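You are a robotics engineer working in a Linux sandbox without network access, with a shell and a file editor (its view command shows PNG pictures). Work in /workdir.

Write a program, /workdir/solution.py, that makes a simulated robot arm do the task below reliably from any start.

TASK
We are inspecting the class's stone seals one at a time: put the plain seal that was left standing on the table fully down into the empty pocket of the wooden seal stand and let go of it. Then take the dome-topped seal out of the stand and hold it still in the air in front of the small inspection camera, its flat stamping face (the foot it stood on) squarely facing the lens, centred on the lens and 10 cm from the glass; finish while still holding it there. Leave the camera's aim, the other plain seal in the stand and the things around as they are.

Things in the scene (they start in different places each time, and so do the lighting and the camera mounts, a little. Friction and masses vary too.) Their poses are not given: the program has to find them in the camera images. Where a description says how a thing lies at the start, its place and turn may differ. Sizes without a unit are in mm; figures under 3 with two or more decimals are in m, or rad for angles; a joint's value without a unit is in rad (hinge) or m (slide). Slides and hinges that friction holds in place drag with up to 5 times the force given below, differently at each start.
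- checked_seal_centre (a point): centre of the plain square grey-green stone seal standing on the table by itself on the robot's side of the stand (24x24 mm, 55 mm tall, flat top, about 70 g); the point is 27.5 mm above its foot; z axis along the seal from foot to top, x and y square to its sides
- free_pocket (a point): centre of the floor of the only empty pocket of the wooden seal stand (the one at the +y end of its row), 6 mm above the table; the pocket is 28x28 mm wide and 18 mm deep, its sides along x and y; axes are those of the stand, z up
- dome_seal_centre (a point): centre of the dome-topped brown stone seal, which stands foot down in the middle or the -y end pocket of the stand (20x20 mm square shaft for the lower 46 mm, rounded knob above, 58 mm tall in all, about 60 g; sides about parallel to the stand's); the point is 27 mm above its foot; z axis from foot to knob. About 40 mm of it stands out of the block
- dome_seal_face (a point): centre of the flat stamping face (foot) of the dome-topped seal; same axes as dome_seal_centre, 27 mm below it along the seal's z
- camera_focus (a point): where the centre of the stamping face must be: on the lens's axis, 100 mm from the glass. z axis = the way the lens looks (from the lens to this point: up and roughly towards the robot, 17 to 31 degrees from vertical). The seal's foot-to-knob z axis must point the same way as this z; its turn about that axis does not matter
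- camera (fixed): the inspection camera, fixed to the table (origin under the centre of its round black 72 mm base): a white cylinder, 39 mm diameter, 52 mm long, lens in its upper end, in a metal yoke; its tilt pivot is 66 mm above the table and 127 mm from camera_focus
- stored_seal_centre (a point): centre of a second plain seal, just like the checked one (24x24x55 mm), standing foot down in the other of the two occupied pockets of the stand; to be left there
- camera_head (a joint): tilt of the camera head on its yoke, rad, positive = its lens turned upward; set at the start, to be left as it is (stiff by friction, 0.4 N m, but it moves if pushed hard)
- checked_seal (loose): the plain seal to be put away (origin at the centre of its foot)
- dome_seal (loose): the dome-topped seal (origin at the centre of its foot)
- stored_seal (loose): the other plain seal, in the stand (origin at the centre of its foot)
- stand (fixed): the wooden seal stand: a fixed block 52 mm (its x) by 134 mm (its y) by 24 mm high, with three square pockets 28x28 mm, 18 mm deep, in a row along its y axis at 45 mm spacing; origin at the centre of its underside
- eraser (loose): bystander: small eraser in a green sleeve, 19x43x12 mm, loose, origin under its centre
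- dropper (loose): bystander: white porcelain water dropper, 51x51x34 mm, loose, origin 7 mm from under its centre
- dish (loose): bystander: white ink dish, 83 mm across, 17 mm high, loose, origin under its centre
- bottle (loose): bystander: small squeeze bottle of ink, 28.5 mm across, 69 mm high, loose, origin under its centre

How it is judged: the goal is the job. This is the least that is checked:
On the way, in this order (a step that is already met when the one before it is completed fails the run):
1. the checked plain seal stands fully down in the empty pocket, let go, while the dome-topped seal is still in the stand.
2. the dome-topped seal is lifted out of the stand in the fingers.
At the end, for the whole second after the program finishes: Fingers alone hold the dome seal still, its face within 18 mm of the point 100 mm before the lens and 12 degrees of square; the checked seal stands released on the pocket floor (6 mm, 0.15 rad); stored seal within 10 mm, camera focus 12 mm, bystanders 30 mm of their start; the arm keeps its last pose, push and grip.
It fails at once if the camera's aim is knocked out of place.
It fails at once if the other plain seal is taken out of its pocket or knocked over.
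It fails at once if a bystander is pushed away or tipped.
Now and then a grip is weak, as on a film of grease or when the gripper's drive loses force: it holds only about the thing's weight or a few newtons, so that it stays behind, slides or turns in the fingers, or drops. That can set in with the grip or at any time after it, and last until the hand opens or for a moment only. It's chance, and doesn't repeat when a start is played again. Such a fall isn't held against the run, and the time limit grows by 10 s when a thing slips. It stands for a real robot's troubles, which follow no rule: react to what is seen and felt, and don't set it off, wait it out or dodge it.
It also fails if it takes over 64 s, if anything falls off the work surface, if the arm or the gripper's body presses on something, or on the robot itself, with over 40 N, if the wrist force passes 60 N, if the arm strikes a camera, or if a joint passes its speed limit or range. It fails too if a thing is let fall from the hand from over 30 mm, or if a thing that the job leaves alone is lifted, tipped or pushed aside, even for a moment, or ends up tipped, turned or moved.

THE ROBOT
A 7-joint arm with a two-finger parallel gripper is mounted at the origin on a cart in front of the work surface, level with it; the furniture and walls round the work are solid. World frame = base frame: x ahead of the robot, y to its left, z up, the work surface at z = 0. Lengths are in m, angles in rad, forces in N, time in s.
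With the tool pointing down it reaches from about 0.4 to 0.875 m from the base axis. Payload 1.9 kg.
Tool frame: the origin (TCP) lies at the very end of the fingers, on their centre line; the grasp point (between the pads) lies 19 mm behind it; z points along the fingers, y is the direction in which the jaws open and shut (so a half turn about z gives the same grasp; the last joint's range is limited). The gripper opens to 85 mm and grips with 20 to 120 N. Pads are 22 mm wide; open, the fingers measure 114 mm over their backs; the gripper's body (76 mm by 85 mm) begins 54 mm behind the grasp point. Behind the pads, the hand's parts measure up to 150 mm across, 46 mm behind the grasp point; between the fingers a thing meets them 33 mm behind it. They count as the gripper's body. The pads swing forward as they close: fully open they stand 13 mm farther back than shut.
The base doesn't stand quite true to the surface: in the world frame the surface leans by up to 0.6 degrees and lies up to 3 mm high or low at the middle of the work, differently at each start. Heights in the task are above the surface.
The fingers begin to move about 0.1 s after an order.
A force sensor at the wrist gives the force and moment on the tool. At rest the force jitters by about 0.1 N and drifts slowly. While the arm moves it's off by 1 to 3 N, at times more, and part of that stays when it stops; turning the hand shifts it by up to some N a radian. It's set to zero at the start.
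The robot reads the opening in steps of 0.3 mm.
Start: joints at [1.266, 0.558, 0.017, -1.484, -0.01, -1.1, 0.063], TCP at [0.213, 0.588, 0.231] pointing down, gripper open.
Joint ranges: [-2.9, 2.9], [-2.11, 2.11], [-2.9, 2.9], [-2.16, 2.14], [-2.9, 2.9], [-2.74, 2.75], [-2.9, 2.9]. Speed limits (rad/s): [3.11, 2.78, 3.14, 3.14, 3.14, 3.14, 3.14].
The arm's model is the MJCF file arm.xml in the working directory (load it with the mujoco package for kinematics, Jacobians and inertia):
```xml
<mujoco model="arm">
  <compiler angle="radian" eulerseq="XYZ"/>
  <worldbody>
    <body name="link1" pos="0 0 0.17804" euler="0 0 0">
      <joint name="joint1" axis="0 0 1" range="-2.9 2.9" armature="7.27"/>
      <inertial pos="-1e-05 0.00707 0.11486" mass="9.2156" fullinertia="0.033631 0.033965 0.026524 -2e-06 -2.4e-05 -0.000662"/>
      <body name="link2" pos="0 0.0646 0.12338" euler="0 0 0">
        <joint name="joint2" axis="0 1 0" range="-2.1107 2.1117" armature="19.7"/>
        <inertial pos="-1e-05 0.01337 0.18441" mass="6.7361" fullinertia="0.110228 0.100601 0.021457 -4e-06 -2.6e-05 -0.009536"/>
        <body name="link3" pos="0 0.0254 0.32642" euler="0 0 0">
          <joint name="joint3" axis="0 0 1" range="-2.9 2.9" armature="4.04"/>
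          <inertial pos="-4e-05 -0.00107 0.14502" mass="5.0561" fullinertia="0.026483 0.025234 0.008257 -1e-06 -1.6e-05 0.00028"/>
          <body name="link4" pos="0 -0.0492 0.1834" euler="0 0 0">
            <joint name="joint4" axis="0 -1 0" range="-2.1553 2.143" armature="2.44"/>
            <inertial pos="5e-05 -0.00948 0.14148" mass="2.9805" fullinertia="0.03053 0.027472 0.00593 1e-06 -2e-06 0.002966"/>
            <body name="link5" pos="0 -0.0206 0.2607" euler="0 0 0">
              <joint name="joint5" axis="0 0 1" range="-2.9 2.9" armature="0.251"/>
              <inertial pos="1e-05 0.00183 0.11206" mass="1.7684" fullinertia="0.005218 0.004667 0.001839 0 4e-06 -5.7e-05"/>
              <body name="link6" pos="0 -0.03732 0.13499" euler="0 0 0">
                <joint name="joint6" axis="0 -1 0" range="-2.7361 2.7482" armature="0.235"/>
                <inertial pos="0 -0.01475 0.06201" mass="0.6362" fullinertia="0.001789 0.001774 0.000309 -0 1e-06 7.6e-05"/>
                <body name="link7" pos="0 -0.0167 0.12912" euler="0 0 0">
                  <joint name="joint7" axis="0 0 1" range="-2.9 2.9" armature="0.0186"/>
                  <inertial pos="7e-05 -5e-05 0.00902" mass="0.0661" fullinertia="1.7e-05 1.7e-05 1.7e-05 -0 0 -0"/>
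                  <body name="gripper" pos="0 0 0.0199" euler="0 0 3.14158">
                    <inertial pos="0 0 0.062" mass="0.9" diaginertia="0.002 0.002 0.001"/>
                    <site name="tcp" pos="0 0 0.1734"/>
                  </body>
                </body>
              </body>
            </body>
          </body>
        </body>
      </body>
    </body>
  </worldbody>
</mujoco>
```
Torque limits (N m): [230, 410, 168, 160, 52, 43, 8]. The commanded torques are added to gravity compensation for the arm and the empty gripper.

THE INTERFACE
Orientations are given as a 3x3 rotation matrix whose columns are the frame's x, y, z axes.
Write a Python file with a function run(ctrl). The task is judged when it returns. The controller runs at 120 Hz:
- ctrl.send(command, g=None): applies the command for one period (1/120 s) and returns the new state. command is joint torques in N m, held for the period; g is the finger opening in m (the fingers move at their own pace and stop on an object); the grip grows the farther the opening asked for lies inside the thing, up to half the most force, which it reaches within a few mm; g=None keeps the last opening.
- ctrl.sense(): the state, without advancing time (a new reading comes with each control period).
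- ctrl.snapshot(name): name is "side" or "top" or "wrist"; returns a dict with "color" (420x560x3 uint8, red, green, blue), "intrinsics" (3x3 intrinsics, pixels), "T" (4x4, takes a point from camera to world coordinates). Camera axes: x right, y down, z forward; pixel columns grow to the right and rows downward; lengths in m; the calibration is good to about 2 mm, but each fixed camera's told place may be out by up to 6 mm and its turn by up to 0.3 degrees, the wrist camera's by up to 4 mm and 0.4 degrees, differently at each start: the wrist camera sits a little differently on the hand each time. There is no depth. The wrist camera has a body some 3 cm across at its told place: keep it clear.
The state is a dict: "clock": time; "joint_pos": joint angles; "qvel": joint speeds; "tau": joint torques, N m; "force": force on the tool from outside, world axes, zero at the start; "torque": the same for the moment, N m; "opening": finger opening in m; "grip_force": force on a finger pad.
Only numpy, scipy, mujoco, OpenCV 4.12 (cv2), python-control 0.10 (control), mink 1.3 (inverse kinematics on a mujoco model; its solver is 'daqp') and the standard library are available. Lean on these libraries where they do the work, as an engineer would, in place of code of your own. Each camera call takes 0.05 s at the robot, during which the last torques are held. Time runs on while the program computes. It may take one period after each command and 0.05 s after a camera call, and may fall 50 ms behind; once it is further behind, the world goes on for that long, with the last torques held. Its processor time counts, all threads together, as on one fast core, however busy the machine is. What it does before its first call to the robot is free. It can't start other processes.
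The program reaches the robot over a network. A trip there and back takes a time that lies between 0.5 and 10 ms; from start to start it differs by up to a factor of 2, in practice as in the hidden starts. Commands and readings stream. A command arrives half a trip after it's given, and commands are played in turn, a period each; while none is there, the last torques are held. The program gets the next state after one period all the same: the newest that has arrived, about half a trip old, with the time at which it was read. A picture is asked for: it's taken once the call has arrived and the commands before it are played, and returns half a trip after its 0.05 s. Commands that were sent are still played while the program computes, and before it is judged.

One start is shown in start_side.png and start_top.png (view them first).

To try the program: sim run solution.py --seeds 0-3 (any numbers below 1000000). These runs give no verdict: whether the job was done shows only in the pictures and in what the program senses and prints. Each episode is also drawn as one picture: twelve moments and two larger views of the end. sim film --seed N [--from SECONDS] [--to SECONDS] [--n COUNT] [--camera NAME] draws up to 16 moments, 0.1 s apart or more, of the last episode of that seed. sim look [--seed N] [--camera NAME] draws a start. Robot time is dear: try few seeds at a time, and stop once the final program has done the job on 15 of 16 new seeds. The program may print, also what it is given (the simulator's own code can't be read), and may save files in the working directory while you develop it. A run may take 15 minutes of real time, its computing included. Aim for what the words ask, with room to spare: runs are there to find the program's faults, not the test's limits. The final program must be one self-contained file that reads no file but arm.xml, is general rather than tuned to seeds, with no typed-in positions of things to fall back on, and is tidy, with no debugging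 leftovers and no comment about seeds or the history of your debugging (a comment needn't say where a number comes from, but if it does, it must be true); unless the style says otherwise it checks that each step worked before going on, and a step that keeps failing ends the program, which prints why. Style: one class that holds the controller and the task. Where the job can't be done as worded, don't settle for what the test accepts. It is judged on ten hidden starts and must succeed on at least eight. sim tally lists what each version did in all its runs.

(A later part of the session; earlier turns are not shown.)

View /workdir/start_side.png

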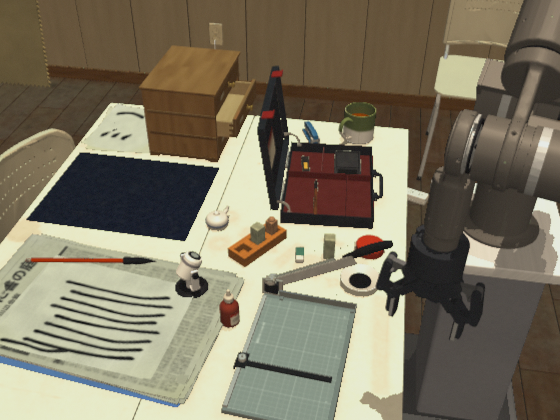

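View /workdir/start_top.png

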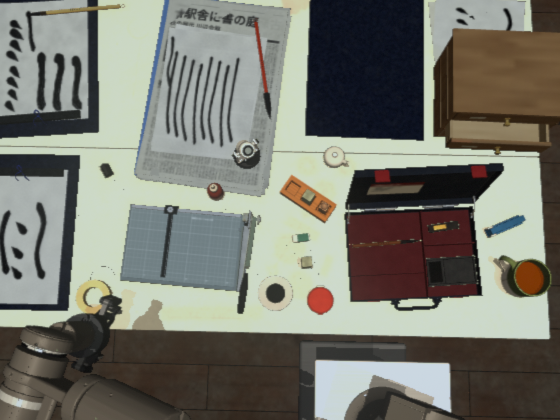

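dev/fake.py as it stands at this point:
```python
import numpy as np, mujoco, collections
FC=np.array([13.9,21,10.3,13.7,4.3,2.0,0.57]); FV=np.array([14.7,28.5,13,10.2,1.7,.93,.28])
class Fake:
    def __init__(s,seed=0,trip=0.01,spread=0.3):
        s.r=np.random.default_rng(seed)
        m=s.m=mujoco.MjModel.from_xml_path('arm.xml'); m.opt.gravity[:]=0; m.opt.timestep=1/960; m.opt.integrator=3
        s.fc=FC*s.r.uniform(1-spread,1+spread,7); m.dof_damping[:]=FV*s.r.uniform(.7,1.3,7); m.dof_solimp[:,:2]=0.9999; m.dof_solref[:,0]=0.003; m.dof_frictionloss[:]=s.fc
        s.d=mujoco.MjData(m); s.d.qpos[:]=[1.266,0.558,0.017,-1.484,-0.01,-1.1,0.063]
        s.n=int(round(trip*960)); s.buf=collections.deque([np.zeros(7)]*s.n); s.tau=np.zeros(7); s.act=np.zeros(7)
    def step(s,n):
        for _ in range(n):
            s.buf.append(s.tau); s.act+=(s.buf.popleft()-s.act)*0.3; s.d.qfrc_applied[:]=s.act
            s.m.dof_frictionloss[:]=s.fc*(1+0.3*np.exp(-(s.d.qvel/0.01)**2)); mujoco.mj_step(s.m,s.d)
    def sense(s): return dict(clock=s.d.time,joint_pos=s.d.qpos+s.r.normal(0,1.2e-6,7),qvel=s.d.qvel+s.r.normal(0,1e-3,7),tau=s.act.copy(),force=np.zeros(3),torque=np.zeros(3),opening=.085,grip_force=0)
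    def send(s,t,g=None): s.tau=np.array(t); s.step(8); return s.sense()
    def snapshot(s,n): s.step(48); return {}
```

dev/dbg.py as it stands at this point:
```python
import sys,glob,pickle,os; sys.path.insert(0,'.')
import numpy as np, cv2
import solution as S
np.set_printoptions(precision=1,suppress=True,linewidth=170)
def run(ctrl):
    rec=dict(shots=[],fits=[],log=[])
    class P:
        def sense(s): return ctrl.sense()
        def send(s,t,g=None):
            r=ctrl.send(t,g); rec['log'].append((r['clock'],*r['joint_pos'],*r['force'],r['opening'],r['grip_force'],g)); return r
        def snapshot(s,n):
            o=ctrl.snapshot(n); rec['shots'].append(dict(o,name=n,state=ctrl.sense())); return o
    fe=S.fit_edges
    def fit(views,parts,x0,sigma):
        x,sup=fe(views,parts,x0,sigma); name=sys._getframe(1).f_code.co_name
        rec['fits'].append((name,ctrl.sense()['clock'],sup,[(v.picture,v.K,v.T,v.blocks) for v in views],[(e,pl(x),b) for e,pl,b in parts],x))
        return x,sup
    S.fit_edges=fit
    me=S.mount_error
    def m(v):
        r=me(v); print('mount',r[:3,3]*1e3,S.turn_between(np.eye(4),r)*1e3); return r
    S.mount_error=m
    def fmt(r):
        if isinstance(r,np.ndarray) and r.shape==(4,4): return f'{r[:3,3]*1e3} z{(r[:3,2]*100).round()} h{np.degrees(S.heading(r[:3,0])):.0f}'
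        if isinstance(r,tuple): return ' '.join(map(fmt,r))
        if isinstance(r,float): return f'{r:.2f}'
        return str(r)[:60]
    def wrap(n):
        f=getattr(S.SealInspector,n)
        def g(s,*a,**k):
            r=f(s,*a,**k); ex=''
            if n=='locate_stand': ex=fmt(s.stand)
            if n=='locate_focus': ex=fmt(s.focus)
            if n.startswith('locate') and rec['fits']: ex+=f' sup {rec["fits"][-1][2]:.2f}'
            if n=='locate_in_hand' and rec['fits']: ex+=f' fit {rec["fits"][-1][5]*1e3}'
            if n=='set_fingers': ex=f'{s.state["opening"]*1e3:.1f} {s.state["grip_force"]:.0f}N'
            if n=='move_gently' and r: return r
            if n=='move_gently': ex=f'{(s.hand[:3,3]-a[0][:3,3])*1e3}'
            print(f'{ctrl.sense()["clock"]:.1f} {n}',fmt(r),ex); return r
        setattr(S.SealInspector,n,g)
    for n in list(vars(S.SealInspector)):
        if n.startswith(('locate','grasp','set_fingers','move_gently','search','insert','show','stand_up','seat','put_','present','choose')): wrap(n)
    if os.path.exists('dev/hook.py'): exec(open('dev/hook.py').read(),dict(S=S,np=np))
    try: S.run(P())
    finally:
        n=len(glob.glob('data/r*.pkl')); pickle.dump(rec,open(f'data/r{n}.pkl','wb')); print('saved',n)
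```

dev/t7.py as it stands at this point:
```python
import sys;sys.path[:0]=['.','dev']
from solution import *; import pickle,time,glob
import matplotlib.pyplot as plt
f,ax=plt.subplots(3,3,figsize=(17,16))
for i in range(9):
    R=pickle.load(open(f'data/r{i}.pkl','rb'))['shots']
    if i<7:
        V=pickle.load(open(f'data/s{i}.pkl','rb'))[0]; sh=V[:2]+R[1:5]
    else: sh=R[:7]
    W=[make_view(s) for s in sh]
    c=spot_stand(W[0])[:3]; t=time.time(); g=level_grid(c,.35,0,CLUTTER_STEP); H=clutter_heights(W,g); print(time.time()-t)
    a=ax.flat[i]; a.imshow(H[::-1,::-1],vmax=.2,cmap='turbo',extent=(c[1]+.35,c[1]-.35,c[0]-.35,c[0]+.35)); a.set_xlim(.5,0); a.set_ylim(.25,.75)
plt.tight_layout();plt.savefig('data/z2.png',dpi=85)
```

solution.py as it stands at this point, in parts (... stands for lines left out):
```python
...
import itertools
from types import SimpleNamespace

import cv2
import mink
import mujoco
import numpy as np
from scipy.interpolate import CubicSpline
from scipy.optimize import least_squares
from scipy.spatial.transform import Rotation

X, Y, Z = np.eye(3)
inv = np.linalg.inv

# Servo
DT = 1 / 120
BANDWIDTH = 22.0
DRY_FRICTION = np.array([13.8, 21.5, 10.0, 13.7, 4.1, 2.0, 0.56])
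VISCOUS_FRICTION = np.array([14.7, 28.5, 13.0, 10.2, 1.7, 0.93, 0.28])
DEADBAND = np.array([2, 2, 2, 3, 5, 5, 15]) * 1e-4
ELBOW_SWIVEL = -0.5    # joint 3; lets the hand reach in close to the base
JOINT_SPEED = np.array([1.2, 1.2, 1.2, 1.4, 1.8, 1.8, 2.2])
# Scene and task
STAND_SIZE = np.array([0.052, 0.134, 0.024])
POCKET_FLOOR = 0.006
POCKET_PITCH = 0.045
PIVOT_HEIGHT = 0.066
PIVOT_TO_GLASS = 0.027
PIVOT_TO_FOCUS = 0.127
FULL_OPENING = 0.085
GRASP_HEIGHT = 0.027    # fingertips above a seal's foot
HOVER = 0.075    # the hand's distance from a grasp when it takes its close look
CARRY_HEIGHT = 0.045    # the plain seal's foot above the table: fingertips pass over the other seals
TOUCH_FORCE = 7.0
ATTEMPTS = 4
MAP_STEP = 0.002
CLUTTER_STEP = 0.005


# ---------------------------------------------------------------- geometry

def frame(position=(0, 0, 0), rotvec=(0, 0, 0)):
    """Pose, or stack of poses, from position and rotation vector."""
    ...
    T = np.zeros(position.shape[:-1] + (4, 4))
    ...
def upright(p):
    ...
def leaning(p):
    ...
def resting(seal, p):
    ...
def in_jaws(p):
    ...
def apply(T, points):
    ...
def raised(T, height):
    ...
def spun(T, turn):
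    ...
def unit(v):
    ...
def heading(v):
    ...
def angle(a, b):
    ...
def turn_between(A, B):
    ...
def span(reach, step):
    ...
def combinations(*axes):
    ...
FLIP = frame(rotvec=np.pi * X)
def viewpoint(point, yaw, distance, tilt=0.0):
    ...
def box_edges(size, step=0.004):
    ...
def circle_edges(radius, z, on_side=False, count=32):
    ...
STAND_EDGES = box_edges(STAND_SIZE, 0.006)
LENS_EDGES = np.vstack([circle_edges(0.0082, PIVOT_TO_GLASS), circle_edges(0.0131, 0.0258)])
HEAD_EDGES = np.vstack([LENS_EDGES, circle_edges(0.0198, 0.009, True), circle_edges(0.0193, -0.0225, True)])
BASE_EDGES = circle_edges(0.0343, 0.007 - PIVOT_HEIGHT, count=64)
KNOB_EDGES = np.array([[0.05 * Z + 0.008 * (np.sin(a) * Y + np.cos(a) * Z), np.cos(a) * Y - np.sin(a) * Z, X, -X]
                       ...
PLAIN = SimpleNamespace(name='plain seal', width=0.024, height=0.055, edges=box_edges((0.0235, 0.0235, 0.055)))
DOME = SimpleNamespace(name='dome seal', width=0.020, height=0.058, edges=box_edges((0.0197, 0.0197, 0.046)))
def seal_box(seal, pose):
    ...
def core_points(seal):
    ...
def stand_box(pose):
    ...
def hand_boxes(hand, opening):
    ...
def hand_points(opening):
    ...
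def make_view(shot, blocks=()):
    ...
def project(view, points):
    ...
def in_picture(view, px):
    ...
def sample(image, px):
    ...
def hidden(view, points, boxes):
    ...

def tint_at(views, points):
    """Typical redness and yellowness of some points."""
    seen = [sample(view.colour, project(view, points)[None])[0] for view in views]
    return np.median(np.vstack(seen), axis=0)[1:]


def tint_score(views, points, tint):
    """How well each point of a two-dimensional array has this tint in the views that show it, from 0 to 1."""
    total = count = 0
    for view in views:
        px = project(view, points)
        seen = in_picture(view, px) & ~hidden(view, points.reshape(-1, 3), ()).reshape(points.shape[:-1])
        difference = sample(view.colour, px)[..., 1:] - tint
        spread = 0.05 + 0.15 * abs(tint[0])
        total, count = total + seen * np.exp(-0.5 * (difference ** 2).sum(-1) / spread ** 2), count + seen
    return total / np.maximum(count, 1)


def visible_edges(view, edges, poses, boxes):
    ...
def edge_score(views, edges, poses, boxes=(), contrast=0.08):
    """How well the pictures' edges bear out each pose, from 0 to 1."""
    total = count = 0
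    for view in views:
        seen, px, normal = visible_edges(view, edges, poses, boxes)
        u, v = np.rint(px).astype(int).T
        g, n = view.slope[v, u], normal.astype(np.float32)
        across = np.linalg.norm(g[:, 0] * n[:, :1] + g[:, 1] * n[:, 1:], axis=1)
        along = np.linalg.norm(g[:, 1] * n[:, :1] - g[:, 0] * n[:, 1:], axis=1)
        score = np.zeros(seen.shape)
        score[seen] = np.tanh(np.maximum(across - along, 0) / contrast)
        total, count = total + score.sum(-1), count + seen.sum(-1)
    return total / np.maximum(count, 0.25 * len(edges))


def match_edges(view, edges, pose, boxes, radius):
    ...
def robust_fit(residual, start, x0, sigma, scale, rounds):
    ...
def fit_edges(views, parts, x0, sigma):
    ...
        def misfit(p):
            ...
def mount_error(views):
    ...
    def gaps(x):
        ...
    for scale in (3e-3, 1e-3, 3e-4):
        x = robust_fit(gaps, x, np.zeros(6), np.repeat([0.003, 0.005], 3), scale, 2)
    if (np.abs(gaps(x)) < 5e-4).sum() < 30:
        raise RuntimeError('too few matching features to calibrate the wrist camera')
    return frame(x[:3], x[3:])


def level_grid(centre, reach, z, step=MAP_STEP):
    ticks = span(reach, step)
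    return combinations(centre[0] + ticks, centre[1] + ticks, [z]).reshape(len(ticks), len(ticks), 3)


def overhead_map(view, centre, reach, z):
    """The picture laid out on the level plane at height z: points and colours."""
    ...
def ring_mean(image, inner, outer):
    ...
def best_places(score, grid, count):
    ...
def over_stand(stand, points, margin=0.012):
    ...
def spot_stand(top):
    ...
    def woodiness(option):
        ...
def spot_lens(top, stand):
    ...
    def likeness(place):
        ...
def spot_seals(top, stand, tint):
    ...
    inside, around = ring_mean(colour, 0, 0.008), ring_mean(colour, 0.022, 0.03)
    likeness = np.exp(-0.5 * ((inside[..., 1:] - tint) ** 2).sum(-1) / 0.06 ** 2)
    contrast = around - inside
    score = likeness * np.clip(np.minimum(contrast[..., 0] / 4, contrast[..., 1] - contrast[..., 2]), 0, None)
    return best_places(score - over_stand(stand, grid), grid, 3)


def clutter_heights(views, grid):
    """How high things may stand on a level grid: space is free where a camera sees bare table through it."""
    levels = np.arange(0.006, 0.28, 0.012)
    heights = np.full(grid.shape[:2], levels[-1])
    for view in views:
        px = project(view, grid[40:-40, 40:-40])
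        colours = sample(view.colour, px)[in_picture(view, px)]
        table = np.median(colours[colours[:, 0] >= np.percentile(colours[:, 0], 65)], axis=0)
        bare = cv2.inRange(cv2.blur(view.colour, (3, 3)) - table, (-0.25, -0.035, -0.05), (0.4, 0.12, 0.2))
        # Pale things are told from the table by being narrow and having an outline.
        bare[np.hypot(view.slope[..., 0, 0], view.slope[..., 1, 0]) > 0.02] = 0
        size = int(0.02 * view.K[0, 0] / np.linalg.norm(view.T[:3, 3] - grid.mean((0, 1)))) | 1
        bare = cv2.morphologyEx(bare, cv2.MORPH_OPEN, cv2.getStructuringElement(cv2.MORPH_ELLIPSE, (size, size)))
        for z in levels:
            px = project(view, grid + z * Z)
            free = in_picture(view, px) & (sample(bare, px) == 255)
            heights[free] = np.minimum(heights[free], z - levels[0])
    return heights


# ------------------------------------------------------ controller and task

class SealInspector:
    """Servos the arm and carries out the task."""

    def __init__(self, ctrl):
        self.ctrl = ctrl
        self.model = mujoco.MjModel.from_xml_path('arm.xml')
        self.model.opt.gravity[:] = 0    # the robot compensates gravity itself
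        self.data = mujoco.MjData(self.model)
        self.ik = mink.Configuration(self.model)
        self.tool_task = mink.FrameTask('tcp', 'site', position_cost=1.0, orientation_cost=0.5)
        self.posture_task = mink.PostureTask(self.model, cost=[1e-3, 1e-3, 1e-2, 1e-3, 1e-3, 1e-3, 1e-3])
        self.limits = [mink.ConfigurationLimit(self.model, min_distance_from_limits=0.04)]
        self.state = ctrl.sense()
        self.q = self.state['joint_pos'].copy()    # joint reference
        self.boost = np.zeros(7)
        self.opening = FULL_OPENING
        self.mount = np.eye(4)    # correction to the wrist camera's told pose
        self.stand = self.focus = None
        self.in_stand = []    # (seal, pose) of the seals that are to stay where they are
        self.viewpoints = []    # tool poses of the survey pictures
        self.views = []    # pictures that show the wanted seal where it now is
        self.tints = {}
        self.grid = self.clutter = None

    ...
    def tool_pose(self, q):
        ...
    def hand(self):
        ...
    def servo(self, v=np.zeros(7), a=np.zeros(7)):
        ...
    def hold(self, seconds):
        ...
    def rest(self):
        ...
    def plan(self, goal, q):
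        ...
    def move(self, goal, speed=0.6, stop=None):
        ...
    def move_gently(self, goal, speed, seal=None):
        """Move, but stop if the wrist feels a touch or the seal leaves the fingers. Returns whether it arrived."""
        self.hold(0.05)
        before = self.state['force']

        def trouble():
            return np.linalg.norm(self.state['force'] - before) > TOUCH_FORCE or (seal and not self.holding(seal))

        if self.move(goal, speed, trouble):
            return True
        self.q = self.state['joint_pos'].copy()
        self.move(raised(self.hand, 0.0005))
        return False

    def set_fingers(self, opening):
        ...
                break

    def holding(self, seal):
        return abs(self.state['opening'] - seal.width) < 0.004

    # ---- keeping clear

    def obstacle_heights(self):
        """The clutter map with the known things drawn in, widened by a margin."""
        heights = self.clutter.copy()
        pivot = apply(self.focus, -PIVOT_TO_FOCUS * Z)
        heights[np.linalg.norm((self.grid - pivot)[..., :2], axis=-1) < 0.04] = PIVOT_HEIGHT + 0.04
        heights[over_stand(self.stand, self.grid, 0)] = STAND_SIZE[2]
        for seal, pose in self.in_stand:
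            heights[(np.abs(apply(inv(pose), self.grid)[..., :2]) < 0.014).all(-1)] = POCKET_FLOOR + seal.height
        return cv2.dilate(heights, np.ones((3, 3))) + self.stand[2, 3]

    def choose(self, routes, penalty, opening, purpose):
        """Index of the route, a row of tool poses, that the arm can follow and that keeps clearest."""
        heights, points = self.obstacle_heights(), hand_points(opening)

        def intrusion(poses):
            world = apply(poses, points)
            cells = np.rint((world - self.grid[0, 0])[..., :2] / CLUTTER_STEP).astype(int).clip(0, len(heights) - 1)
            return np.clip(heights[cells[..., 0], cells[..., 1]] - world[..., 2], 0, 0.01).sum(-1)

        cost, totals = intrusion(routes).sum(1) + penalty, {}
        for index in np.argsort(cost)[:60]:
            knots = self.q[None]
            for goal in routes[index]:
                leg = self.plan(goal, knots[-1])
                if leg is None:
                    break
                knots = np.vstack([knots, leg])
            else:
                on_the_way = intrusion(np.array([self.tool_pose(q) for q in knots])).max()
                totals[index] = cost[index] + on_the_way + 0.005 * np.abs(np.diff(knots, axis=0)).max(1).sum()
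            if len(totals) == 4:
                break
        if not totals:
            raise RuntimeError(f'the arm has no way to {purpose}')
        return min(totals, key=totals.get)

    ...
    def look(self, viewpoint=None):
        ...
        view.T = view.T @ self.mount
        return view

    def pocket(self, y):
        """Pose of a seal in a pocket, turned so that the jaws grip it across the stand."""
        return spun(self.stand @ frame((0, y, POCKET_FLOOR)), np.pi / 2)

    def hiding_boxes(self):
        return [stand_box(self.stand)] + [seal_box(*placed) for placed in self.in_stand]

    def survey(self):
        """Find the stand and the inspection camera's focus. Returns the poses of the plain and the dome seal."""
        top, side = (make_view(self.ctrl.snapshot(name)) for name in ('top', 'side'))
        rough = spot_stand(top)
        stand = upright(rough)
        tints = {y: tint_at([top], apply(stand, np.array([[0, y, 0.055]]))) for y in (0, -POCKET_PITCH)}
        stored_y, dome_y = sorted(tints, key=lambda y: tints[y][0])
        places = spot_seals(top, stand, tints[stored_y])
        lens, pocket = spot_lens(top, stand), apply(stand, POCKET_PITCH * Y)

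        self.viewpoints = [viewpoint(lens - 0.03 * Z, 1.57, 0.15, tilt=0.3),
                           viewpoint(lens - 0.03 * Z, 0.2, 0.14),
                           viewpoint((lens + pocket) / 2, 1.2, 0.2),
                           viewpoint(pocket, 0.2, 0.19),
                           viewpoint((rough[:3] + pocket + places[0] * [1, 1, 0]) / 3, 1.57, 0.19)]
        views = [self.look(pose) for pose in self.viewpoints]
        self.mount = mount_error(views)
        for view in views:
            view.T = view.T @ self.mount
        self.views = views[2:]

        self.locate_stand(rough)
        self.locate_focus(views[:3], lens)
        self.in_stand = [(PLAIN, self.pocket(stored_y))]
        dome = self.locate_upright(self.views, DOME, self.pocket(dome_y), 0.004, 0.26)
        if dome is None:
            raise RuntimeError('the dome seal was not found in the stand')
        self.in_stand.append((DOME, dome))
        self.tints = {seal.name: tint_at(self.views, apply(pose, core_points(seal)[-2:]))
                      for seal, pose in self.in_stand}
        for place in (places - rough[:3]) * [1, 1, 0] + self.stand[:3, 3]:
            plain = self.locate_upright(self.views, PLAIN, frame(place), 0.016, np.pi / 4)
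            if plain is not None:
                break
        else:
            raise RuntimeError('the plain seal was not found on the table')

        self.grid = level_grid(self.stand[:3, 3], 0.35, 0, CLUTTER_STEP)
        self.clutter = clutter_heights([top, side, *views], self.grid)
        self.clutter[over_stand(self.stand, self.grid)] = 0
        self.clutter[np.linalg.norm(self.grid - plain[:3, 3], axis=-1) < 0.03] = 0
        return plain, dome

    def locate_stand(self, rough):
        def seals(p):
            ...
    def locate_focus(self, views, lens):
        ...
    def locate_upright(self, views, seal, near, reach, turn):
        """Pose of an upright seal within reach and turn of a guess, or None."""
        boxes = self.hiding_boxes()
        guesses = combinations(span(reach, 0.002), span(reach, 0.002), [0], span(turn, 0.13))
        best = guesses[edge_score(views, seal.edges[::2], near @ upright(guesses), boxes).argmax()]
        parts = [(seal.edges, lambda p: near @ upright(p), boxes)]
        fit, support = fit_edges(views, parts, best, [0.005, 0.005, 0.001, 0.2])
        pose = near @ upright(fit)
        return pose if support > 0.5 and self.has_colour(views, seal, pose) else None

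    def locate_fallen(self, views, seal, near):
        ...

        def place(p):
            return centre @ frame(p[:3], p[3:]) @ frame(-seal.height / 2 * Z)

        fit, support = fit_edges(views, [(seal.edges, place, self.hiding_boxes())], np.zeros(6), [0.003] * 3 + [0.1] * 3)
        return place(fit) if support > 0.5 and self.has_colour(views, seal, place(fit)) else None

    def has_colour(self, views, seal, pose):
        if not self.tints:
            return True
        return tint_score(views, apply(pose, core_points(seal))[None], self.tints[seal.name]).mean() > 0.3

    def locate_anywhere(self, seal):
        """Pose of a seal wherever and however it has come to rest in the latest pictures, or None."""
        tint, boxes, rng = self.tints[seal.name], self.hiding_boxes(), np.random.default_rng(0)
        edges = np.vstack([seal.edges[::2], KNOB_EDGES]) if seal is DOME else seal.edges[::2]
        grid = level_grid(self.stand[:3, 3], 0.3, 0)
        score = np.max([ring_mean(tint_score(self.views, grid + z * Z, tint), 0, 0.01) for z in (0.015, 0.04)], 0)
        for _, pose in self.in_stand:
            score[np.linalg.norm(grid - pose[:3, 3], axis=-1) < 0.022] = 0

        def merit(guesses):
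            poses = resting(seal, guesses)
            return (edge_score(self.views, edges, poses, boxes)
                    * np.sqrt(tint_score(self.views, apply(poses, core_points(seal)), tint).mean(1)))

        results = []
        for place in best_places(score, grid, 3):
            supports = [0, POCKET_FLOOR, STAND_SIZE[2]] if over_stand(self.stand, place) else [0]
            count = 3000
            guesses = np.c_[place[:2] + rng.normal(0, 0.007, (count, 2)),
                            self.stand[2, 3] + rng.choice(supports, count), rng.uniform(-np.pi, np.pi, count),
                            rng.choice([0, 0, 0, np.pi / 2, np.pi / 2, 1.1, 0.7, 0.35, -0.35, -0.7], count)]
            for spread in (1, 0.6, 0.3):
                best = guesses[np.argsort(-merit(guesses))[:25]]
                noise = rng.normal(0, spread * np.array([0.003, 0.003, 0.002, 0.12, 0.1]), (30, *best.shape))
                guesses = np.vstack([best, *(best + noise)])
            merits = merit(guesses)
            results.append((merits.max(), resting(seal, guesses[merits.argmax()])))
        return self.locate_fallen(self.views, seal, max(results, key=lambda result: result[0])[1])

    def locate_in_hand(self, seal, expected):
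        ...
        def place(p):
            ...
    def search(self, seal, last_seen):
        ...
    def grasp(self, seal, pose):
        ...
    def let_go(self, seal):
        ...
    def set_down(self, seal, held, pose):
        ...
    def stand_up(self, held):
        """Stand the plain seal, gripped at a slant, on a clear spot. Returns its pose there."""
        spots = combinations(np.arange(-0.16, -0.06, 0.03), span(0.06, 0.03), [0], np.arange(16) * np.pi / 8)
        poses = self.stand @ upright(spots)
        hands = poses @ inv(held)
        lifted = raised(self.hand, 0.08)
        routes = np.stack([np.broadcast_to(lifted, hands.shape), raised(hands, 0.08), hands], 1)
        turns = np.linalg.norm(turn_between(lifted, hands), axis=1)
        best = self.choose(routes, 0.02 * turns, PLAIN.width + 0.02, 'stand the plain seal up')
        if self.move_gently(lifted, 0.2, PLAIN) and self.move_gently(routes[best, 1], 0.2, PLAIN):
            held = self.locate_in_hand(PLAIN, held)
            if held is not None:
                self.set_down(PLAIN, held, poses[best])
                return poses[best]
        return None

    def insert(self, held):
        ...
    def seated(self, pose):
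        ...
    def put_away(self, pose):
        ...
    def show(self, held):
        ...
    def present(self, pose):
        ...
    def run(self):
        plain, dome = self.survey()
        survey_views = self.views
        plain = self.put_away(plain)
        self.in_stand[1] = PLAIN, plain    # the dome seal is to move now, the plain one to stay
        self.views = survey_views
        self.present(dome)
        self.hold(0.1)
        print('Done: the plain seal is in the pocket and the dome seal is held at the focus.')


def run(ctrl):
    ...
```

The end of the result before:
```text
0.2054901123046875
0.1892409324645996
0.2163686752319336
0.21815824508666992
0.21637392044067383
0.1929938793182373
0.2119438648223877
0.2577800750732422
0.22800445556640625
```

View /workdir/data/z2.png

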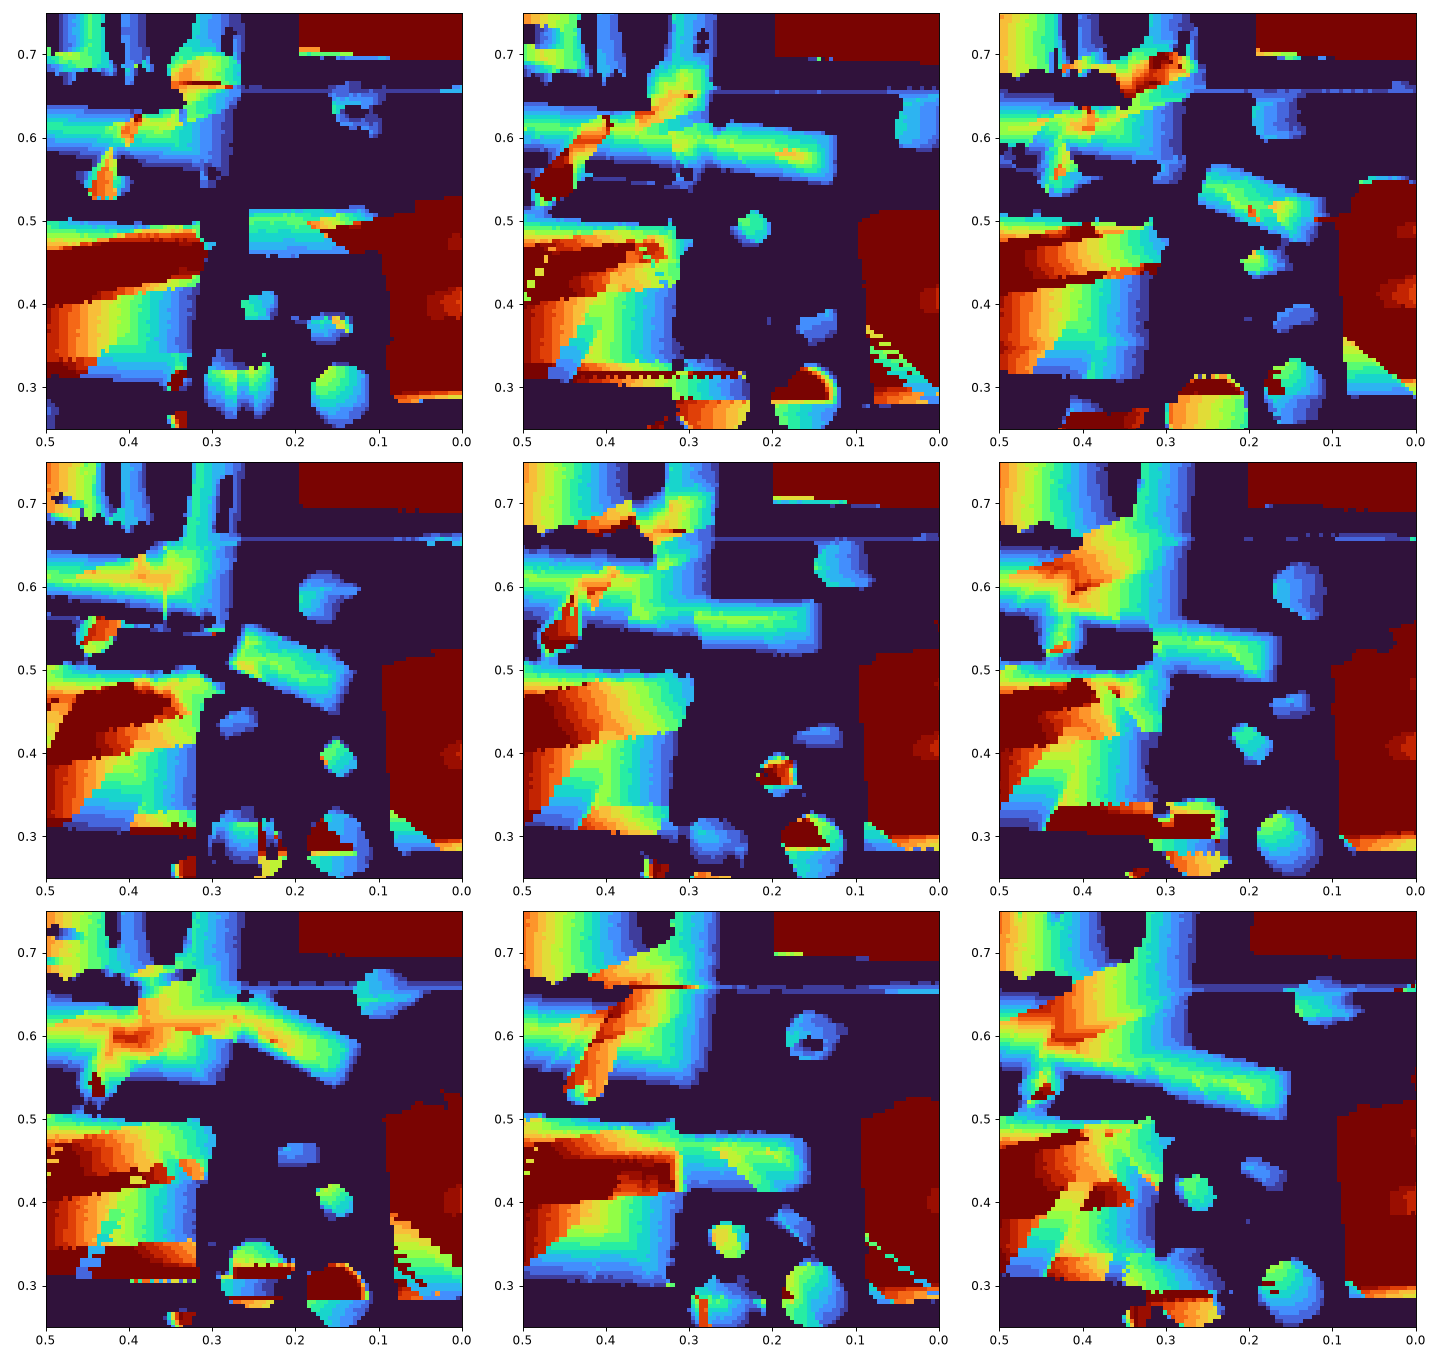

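```bash
cd /workdir; python - <<'E'
s=open('solution.py').read()
def rep(a,b):
    global s
    assert a in s,a
    s=s.replace(a,b)
def cut(a,b,new):
    global s
    i=s.index(a); j=s.index(b,i); s=s[:i]+new+s[j:]
rep("CLUTTER_STEP = 0.005","VOXEL = 0.006")
rep("from scipy.optimize","from scipy.ndimage import distance_transform_edt\nfrom scipy.optimize")
rep("def level_grid(centre, reach, z, step=MAP_STEP):\n    ticks = span(reach, step)","def level_grid(centre, reach, z, step=MAP_STEP):\n    ticks = span(reach, step)")
cut("def clutter_heights","# ------------------------------------------------------ controller",'''def seen_free(views, centre, voxels):
    """Which voxels are surely empty, because some camera sees bare table through them."""
    free = np.zeros(voxels.shape[:-1], bool)
    for view in views:
        px = project(view, level_grid(centre, 0.15, 0, VOXEL))
        colours = sample(view.colour, px)[in_picture(view, px)]
        table = np.median(colours[colours[:, 0] >= np.percentile(colours[:, 0], 65)], axis=0)
        bare = cv2.inRange(cv2.blur(view.colour, (3, 3)) - table, (-0.25, -0.035, -0.05), (0.4, 0.12, 0.2))
        # Pale things are told from the table by being narrow and having an outline.
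        bare[np.hypot(view.slope[..., 0, 0], view.slope[..., 1, 0]) > 0.02] = 0
        size = int(0.02 * view.K[0, 0] / np.linalg.norm(view.T[:3, 3] - centre)) | 1
        bare = cv2.morphologyEx(bare, cv2.MORPH_OPEN, cv2.getStructuringElement(cv2.MORPH_ELLIPSE, (size, size)))
        px = project(view, voxels.reshape(len(voxels), -1, 3))
        free |= (in_picture(view, px) & (sample(bare, px) == 255)).reshape(free.shape)
    return free


''')
rep("self.grid = self.clutter = None","self.voxels = self.clutter = self.clearance = None")
cut("    def obstacle_heights","        cost, totals",'''    def map_clutter(self, views, plain):
        """Mark the space that may hold things other than the stand and the seals."""
        centre = self.stand[:3, 3]
        self.voxels = level_grid(centre, 0.3, centre[2], VOXEL)[:, :, None] + np.outer(np.arange(0.003, 0.3, VOXEL), Z)

        def around(point, radius):
            return np.linalg.norm((self.voxels - point)[..., :2], axis=-1) < radius

        self.clutter = ~(seen_free(views, centre, self.voxels) | over_stand(self.stand, self.voxels)
                         | around(plain[:3, 3], 0.03))
        pivot = apply(self.focus, -PIVOT_TO_FOCUS * Z)
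        self.clutter |= around(pivot, 0.035) & (self.voxels[..., 2] < pivot[2] + 0.035)

    def map_clearance(self):
        """Distance from each voxel to the clutter, the stand and the seals that stay in it."""
        taken = self.clutter.copy()
        for T, half in self.known_boxes():
            taken |= (np.abs(apply(inv(T), self.voxels)) < half + 0.001).all(-1)
        self.clearance = distance_transform_edt(~taken, VOXEL)

    def choose(self, routes, penalty, opening, purpose):
        """Index of the route, a row of tool poses, that the arm can follow and that keeps clearest."""
        points = hand_points(opening)

        def intrusion(poses):
            cells = np.rint((apply(poses, points) - self.voxels[0, 0, 0]) / VOXEL).astype(int)
            distance = self.clearance[tuple(np.moveaxis(cells.clip(0, np.array(self.clearance.shape) - 1), -1, 0))]
            return 0.01 * np.exp(-distance / 0.007).sum(-1)

''')
s=s.replace("hiding_boxes","known_boxes")
cut("        self.grid = level_grid(self.stand","        return plain, dome","        self.map_clutter([top, side, *views], plain)\n        self.map_clearance()\n")
rep("        self.views = survey_views\n","        self.map_clearance()\n        self.views = survey_views\n")
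# guard
rep("""        before = self.state['force']

        def trouble():
            return np.linalg.norm(self.state['force'] - before) > TOUCH_FORCE or (seal and not self.holding(seal))
""","""        before = self.state['force']

        def trouble():
            force = self.state['force']
            touch = np.linalg.norm(force - before) > TOUCH_FORCE and np.linalg.norm(force) > np.linalg.norm(before)
            return touch or (seal and not self.holding(seal))
""")
# search
rep("def tint_score(views, points, tint):","def tint_score(views, points, tint, boxes):")
rep("points.reshape(-1, 3), ())","points.reshape(-1, 3), boxes)")
rep("    return total / np.maximum(count, 0.25 * len(edges))","    return total / np.maximum(count, 0.25 * len(edges) * len(views))")
cut("    def has_colour","    def locate_anywhere",'''    def looks_like(self, views, seal, points):
        """How well each point has the seal's tint. The seals that stay in the stand don't count."""
        others = [(T, half + 0.004) for T, half in self.known_boxes()[1:]]
        return tint_score(views, points, self.tints[seal.name], others)

    def has_colour(self, views, seal, pose):
        return self.looks_like(views, seal, apply(pose, core_points(seal))[None]).mean() > 0.3

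''')
rep("tint, boxes, rng = self.tints[seal.name], self.known_boxes(),","boxes, rng = self.known_boxes(),")
rep("""ring_mean(tint_score(self.views, grid + z * Z, tint), 0, 0.01) for z in (0.015, 0.04)], 0)
        for _, pose in self.in_stand:
            score[np.linalg.norm(grid - pose[:3, 3], axis=-1) < 0.022] = 0
""","""ring_mean(self.looks_like(self.views, seal, grid + z * Z), 0, 0.01)
                        for z in (0.015, 0.04)], 0)
""")
rep("np.sqrt(tint_score(self.views, apply(poses, core_points(seal)), tint).mean(1)))","self.looks_like(self.views, seal, apply(poses, core_points(seal))).mean(1))")
rep("""        return self.locate_fallen(self.views, seal, max(results, key=lambda result: result[0])[1])
""","""        score, pose = max(results, key=lambda result: result[0])
        return self.locate_fallen(self.views, seal, pose) if score > 0.25 else None
""")
cut("        self.in_stand = [(PLAIN, self.pocket(stored_y))]","        for place in (places","""        self.tints = {seal.name: tint_at(self.views, apply(self.pocket(y), core_points(seal)[-2:]))
                      for seal, y in ((PLAIN, stored_y), (DOME, dome_y))}
        self.in_stand = [(PLAIN, self.pocket(stored_y))]
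        dome = self.locate_upright(self.views, DOME, self.pocket(dome_y), 0.004, 0.26)
        if dome is None:
            raise RuntimeError('the dome seal was not found in the stand')
        self.in_stand.append((DOME, dome))
""")
rep("""        return self.looks_like(views, seal, apply(pose, core_points(seal))[None]).mean() > 0.3""","""        return np.sort(self.looks_like(views, seal, apply(pose, core_points(seal))[None])[0])[-2] > 0.4""")
open('solution.py','w').write(s)
E
cat > dev/replay.py <<'E'
import sys;sys.path[:0]=['.','dev']
import solution as S
from solution import *; import pickle,time,glob
from fake import Fake
np.set_printoptions(precision=3,suppress=True,linewidth=170)
def load(n):
    R=pickle.load(open(f'data/r{n}.pkl','rb'))['shots']; it=iter(R); f=Fake(0,.005,0); f.snapshot=lambda n:next(it)
    s=SealInspector(f)
    def mk(sh):
        v=make_view(sh,hand_boxes(s.tool_pose(sh['state']['joint_pos']),sh['state']['opening'])); v.T=v.T@s.mount; return v
    def look(vp=None):
        sh=next(it); s.state=sh['state']; s.q=s.state['joint_pos']; return mk(sh)
    s.look=look; plain,dome=s.survey(); return s,plain,dome,R,mk
E
cat > dev/t8.py <<'E'
from replay import *
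import matplotlib.pyplot as plt
f,ax=plt.subplots(2,4,figsize=(20,10))
def mx(a,key=None,**k):
    if key and key.__name__=='<lambda>': print('   merits',np.array([key(x) for x in a]))
    return max(a,key=key,**k) if key else max(a)
for r,n in enumerate((7,8)):
    s,plain,dome,R,mk=load(n); print(plain[:3,3])
    for k,z in enumerate((5,11,16,28)):
        c=s.stand[:3,3]; a=ax[r,k]; a.imshow(s.clearance[::-1,::-1,z],vmax=.03,extent=(c[1]+.3,c[1]-.3,c[0]-.3,c[0]+.3)); a.set_title(f'{z*6+3}')
    idx=[i for i,sh in enumerate(R) if i>7 and sh['state']['opening']>.08]
    for i in idx:
      if i+1 in idx:
        s.views=[mk(R[i]),mk(R[i+1])]; t=time.time(); S.max=lambda *a,**k: mx(*a,**k) if k else max(*a); p=s.locate_anywhere(PLAIN); del S.max; print(i,None if p is None else (p[:3,3],p[:3,2]),time.time()-t)
plt.tight_layout();plt.savefig('data/z2.png',dpi=85)
E
python dev/t8.py
```

View /workdir/data/z2.png

```text
[ 0.355  0.255 -0.002]
   merits [0.844 0.25  0.373]
9 (array([ 0.355,  0.255, -0.001]), array([0.019, 0.008, 1.   ])) 0.815051794052124
   merits [0.851 0.251 0.262]
13 (array([ 0.355,  0.255, -0.001]), array([0.02 , 0.007, 1.   ])) 0.7788066864013672
[ 0.41   0.263 -0.001]
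   merits [0.845 0.153 0.336]
9 (array([ 0.409,  0.263, -0.   ]), array([ 0.013, -0.004,  1.   ])) 0.7931265830993652
   merits [0.858 0.149 0.337]
13 (array([ 0.409,  0.263, -0.001]), array([ 0.011, -0.004,  1.   ])) 0.8545408248901367
   merits [0.86  0.156 0.341]
17 (array([ 0.409,  0.263, -0.001]), array([ 0.012, -0.005,  1.   ])) 0.8298077583312988
   merits [0.87  0.159 0.331]
21 (array([ 0.409,  0.263, -0.001]), array([ 0.01 , -0.004,  1.   ])) 0.8405709266662598
   merits [0.865 0.15  0.325]
25 (array([ 0.409,  0.263, -0.   ]), array([ 0.012, -0.005,  1.   ])) 0.8300936222076416
```

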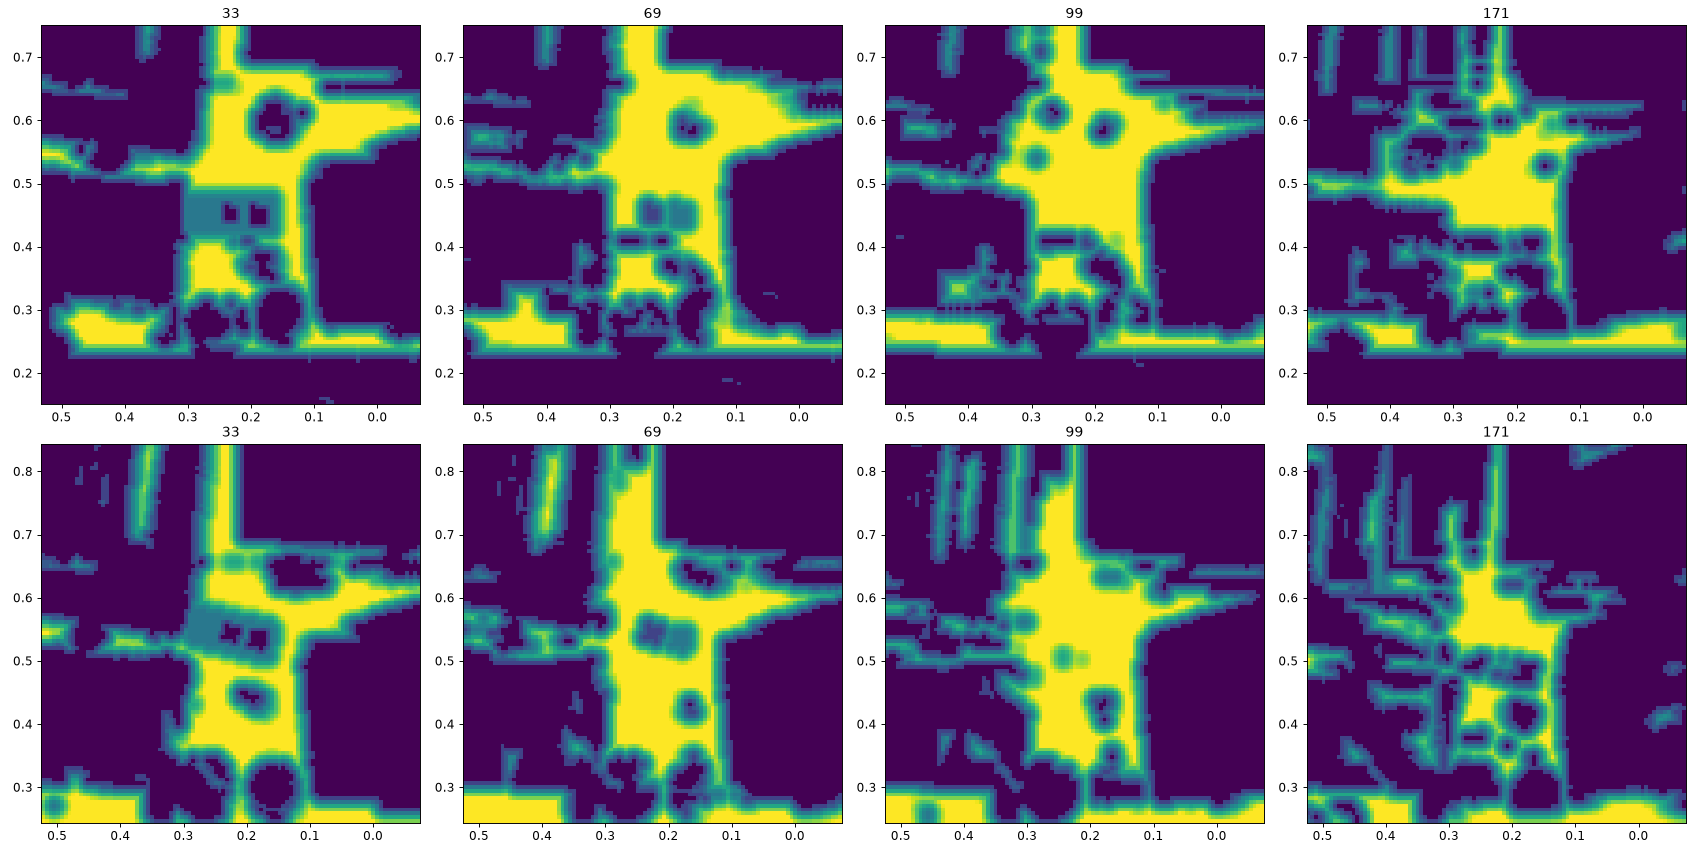

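```bash
cd /workdir; python - <<'E'
s=open('solution.py').read()
def rep(a,b):
    global s
    assert a in s,a
    s=s.replace(a,b)
def cut(a,b,new):
    global s
    i=s.index(a); j=s.index(b,i); s=s[:i]+new+s[j:]
rep("score > 0.25","score > 0.42")
cut("        size = int(0.02 * view.K","    return free","""        scale = view.K[0, 0] / np.linalg.norm(view.T[:3, 3] - centre)    # pixels per metre
        disc = cv2.getStructuringElement(cv2.MORPH_ELLIPSE, (int(0.02 * scale) | 1,) * 2)
        bare = cv2.morphologyEx(bare, cv2.MORPH_OPEN, disc)
        _, labels, stats, _ = cv2.connectedComponentsWithStats(255 - bare)
        small = stats[:, [cv2.CC_STAT_WIDTH, cv2.CC_STAT_HEIGHT]].max(1) < 0.17 * scale
        ceiling = np.where(bare, -1, np.where(small[labels], BYSTANDER_HEIGHT, 10)).astype(np.float32)
        points = voxels.reshape(len(voxels), -1, 3)
        px = project(view, points)
        free |= (in_picture(view, px) & (sample(ceiling, px) < points[..., 2])).reshape(free.shape)
""")
rep('''"""Which voxels are surely empty, because some camera sees bare table through them."""''','''"""Which voxels are empty: some camera sees bare table through them, or a small thing well below them."""''')
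rep("FULL_OPENING =","BYSTANDER_HEIGHT = 0.075    # no small thing on the table is taller\nFULL_OPENING =")
cut("    def choose(","        cost, totals",'''    def clearance_at(self, points):
        cells = np.rint((points - self.voxels[0, 0, 0]) / VOXEL).astype(int)
        return self.clearance[tuple(np.moveaxis(cells.clip(0, np.array(self.clearance.shape) - 1), -1, 0))]

    def choose(self, routes, penalty, opening, purpose):
        """Index of the route, a row of tool poses, that the arm can follow and that keeps clearest."""
        points = hand_points(opening)

        def intrusion(poses):
            return 0.01 * np.exp(-self.clearance_at(apply(poses, points)) / 0.007).sum(-1)

''')
rep("""        spots = combinations(np.arange(-0.16, -0.06, 0.03), span(0.06, 0.03), [0], np.arange(16) * np.pi / 8)
        poses = self.stand @ upright(spots)
""","""        spots = combinations(span(0.18, 0.03), span(0.09, 0.03), [0], np.arange(16) * np.pi / 8)
        poses = self.stand @ upright(spots)
        poses = poses[self.clearance_at(poses[:, :3, 3]) > 0.03]
""")
open('solution.py','w').write(s)
E
cat > dev/t9.py <<'E'
from replay import *
class Stop(Exception): pass
rng=np.random.default_rng(0)
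for n in (7,8):
  s,plain,dome,R,mk=load(n); q0=s.q.copy(); ch=SealInspector.choose
  def choose(routes,pen,op,purpose):
    t=time.time(); b=ch(s,routes,pen,op,purpose); tr=0
    for g in routes[b]: k=s.plan(g,s.q); tr+=np.abs(np.diff(k,axis=0)).max(1).sum(); s.q=k[-1]
    s.state=dict(s.state,joint_pos=s.q); h=routes[b][-1]; c=s.clearance_at(apply(h,hand_points(op)))
    print(f'   [{purpose[:5]} {h[:3,3]} tilt {np.degrees(angle(h[:3,2],-Z)):.0f} camz {h[2,0]:.1f} in {(c==0).sum()} trav {tr:.1f} t {time.time()-t:.1f}]',end=''); raise Stop(h)
  s.choose=choose
  for seal in (PLAIN,DOME):
    for yaw in np.arange(8)*np.pi/4:
        c=(plain[:3,3]*.6+.4*s.stand[:3,3]) if seal is PLAIN else (s.focus[:3,3]*.5+.5*s.stand[:3,3]+[.0,-.01,0]*np.ones(3))
        if seal is DOME: c=np.array([.6,.24,0]) if n==7 else np.array([.6,.27,0])
        pose=resting(seal,np.r_[c[:2],0,yaw,0]); s.q=q0.copy(); print('\n',seal.name[:4],int(np.degrees(yaw)),end='')
        try:
            try: s.grasp(seal,pose)
            except Stop as e: h=e.args[0]
            k=min(range(4),key=lambda k:np.linalg.norm((inv(h)@spun(pose,k*np.pi/2))[:3,1]+Y)); held=inv(h)@spun(pose,k*np.pi/2)
            def mg(g,*a): s.q=s.plan(g,s.q)[-1]; s.state=dict(s.state,joint_pos=s.q); return True
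            s.move_gently=mg
            try: s.stand_up(held) if seal is PLAIN else s.show(held)
            except Stop: pass
        except RuntimeError as e: print('  FAIL',e,end='')
E
python dev/t9.py
```

```text

 plai 0   [grasp [0.393 0.246 0.012] tilt 27 camz -0.5 in 11 trav 1.5 t 0.1]   [stand [0.601 0.228 0.026] tilt 63 camz 0.9 in 5 trav 2.8 t 0.3]
 plai 45   [grasp [0.393 0.246 0.012] tilt 27 camz 0.5 in 34 trav 2.8 t 0.1]   [stand [0.538 0.14  0.026] tilt 63 camz -0.9 in 27 trav 2.9 t 0.3]
 plai 90   [grasp [0.394 0.245 0.012] tilt 27 camz 0.5 in 54 trav 3.8 t 0.1]   [stand [0.362 0.265 0.026] tilt 63 camz -0.9 in 6 trav 2.4 t 0.3]
 plai 135   [grasp [0.394 0.246 0.012] tilt 27 camz 0.5 in 49 trav 3.5 t 0.1]   [stand [0.362 0.265 0.026] tilt 63 camz -0.9 in 6 trav 2.5 t 0.2]
 plai 180  FAIL the arm has no way to grasp the plain seal
 plai 225  FAIL the arm has no way to grasp the plain seal
 plai 270   [grasp [0.394 0.246 0.012] tilt 27 camz 0.5 in 27 trav 1.4 t 0.1]   [stand [0.361 0.235 0.026] tilt 63 camz -0.9 in 9 trav 2.7 t 0.2]
 plai 315   [grasp [0.393 0.246 0.012] tilt 27 camz -0.5 in 14 trav 1.9 t 0.1]   [stand [0.538 0.14  0.026] tilt 63 camz 0.9 in 19 trav 2.3 t 0.2]
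 dome 0   [grasp [0.598 0.24  0.01 ] tilt 27 camz 0.5 in 29 trav 2.1 t 0.1]   [show  [0.611 0.299 0.201] tilt 71 camz -0.8 in 69 trav 3.2 t 0.1]
 dome 45   [grasp [0.599 0.239 0.01 ] tilt 27 camz -0.5 in 49 trav 1.2 t 0.1]   [show  [0.611 0.299 0.201] tilt 90 camz 1.0 in 33 trav 3.4 t 0.1]
 dome 90   [grasp [0.6   0.238 0.01 ] tilt 27 camz 0.5 in 18 trav 3.6 t 0.1]   [show  [0.611 0.299 0.201] tilt 90 camz -1.0 in 33 trav 3.0 t 0.1]
 dome 135   [grasp [0.601 0.239 0.01 ] tilt 27 camz -0.5 in 9 trav 0.6 t 0.1]   [show  [0.611 0.299 0.201] tilt 90 camz 1.0 in 33 trav 2.9 t 0.1]
 dome 180   [grasp [0.602 0.24  0.01 ] tilt 27 camz -0.5 in 5 trav 1.7 t 0.1]   [show  [0.611 0.299 0.201] tilt 82 camz 0.9 in 59 trav 2.5 t 0.1]
 dome 225   [grasp [0.601 0.241 0.01 ] tilt 27 camz 0.5 in 12 trav 1.2 t 0.1]   [show  [0.611 0.299 0.201] tilt 90 camz -1.0 in 33 trav 1.9 t 0.1]
 dome 270   [grasp [0.6   0.242 0.01 ] tilt 27 camz 0.5 in 21 trav 1.0 t 0.1]   [show  [0.611 0.299 0.201] tilt 77 camz -0.9 in 72 trav 3.0 t 0.1]
 dome 315   [grasp [0.599 0.241 0.01 ] tilt 27 camz 0.5 in 38 trav 1.4 t 0.0]   [show  [0.611 0.299 0.201] tilt 87 camz -1.0 in 35 trav 2.8 t 0.1]
 plai 0   [grasp [0.463 0.248 0.012] tilt 27 camz -0.5 in 8 trav 1.6 t 0.1]   [stand [0.355 0.209 0.027] tilt 63 camz 0.9 in 2 trav 3.3 t 0.2]
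 plai 45   [grasp [0.463 0.247 0.012] tilt 27 camz -0.5 in 30 trav 1.1 t 0.1]   [stand [0.355 0.209 0.027] tilt 63 camz 0.9 in 3 trav 3.1 t 0.2]
 plai 90   [grasp [0.463 0.247 0.012] tilt 27 camz -0.5 in 51 trav 0.6 t 0.1]   [stand [0.355 0.209 0.027] tilt 63 camz 0.9 in 3 trav 2.7 t 0.2]
 plai 135   [grasp [0.464 0.247 0.012] tilt 27 camz 0.5 in 43 trav 3.4 t 0.1]   [stand [0.355 0.209 0.027] tilt 63 camz -0.9 in 5 trav 2.4 t 0.2]
 plai 180   [grasp [0.464 0.248 0.012] tilt 27 camz 0.5 in 15 trav 3.1 t 0.1]   [stand [0.355 0.209 0.027] tilt 63 camz -0.9 in 5 trav 4.1 t 0.2]
 plai 225   [grasp [0.464 0.248 0.012] tilt 27 camz 0.5 in 4 trav 1.5 t 0.1]   [stand [0.355 0.209 0.027] tilt 63 camz -0.9 in 5 trav 2.8 t 0.2]
 plai 270   [grasp [0.463 0.248 0.012] tilt 27 camz 0.5 in 19 trav 1.1 t 0.1]   [stand [0.355 0.209 0.027] tilt 63 camz -0.9 in 5 trav 2.4 t 0.2]
 plai 315   [grasp [0.463 0.248 0.012] tilt 27 camz -0.5 in 9 trav 2.0 t 0.1]   [stand [0.355 0.209 0.027] tilt 63 camz 0.9 in 3 trav 3.1 t 0.2]
 dome 0   [grasp [0.598 0.27  0.01 ] tilt 27 camz 0.5 in 43 trav 2.0 t 0.1]   [show  [0.597 0.347 0.212] tilt 76 camz -0.9 in 113 trav 3.3 t 0.1]
 dome 45   [grasp [0.599 0.269 0.01 ] tilt 27 camz -0.5 in 71 trav 1.2 t 0.1]   [show  [0.597 0.347 0.212] tilt 75 camz 0.9 in 64 trav 2.5 t 0.1]
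 dome 90   [grasp [0.6   0.268 0.01 ] tilt 27 camz 0.5 in 42 trav 3.7 t 0.1]   [show  [0.597 0.347 0.212] tilt 82 camz -1.0 in 52 trav 2.5 t 0.1]
 dome 135   [grasp [0.601 0.269 0.01 ] tilt 27 camz 0.5 in 42 trav 3.1 t 0.1]   [show  [0.597 0.347 0.212] tilt 82 camz -1.0 in 52 trav 2.5 t 0.1]
 dome 180   [grasp [0.602 0.27  0.01 ] tilt 27 camz -0.5 in 33 trav 1.6 t 0.1]   [show  [0.597 0.347 0.212] tilt 70 camz 0.9 in 73 trav 1.5 t 0.1]
 dome 225   [grasp [0.601 0.271 0.01 ] tilt 27 camz 0.5 in 17 trav 1.1 t 0.1]   [show  [0.597 0.347 0.212] tilt 82 camz -1.0 in 52 trav 1.6 t 0.1]
 dome 270   [grasp [0.6   0.272 0.01 ] tilt 27 camz 0.5 in 29 trav 0.8 t 0.1]   [show  [0.597 0.347 0.212] tilt 79 camz -0.9 in 58 trav 2.2 t 0.1]
 dome 315   [grasp [0.599 0.271 0.01 ] tilt 27 camz 0.5 in 42 trav 1.2 t 0.1]   [show  [0.597 0.347 0.212] tilt 85 camz -1.0 in 66 trav 2.6 t 0.1]
```

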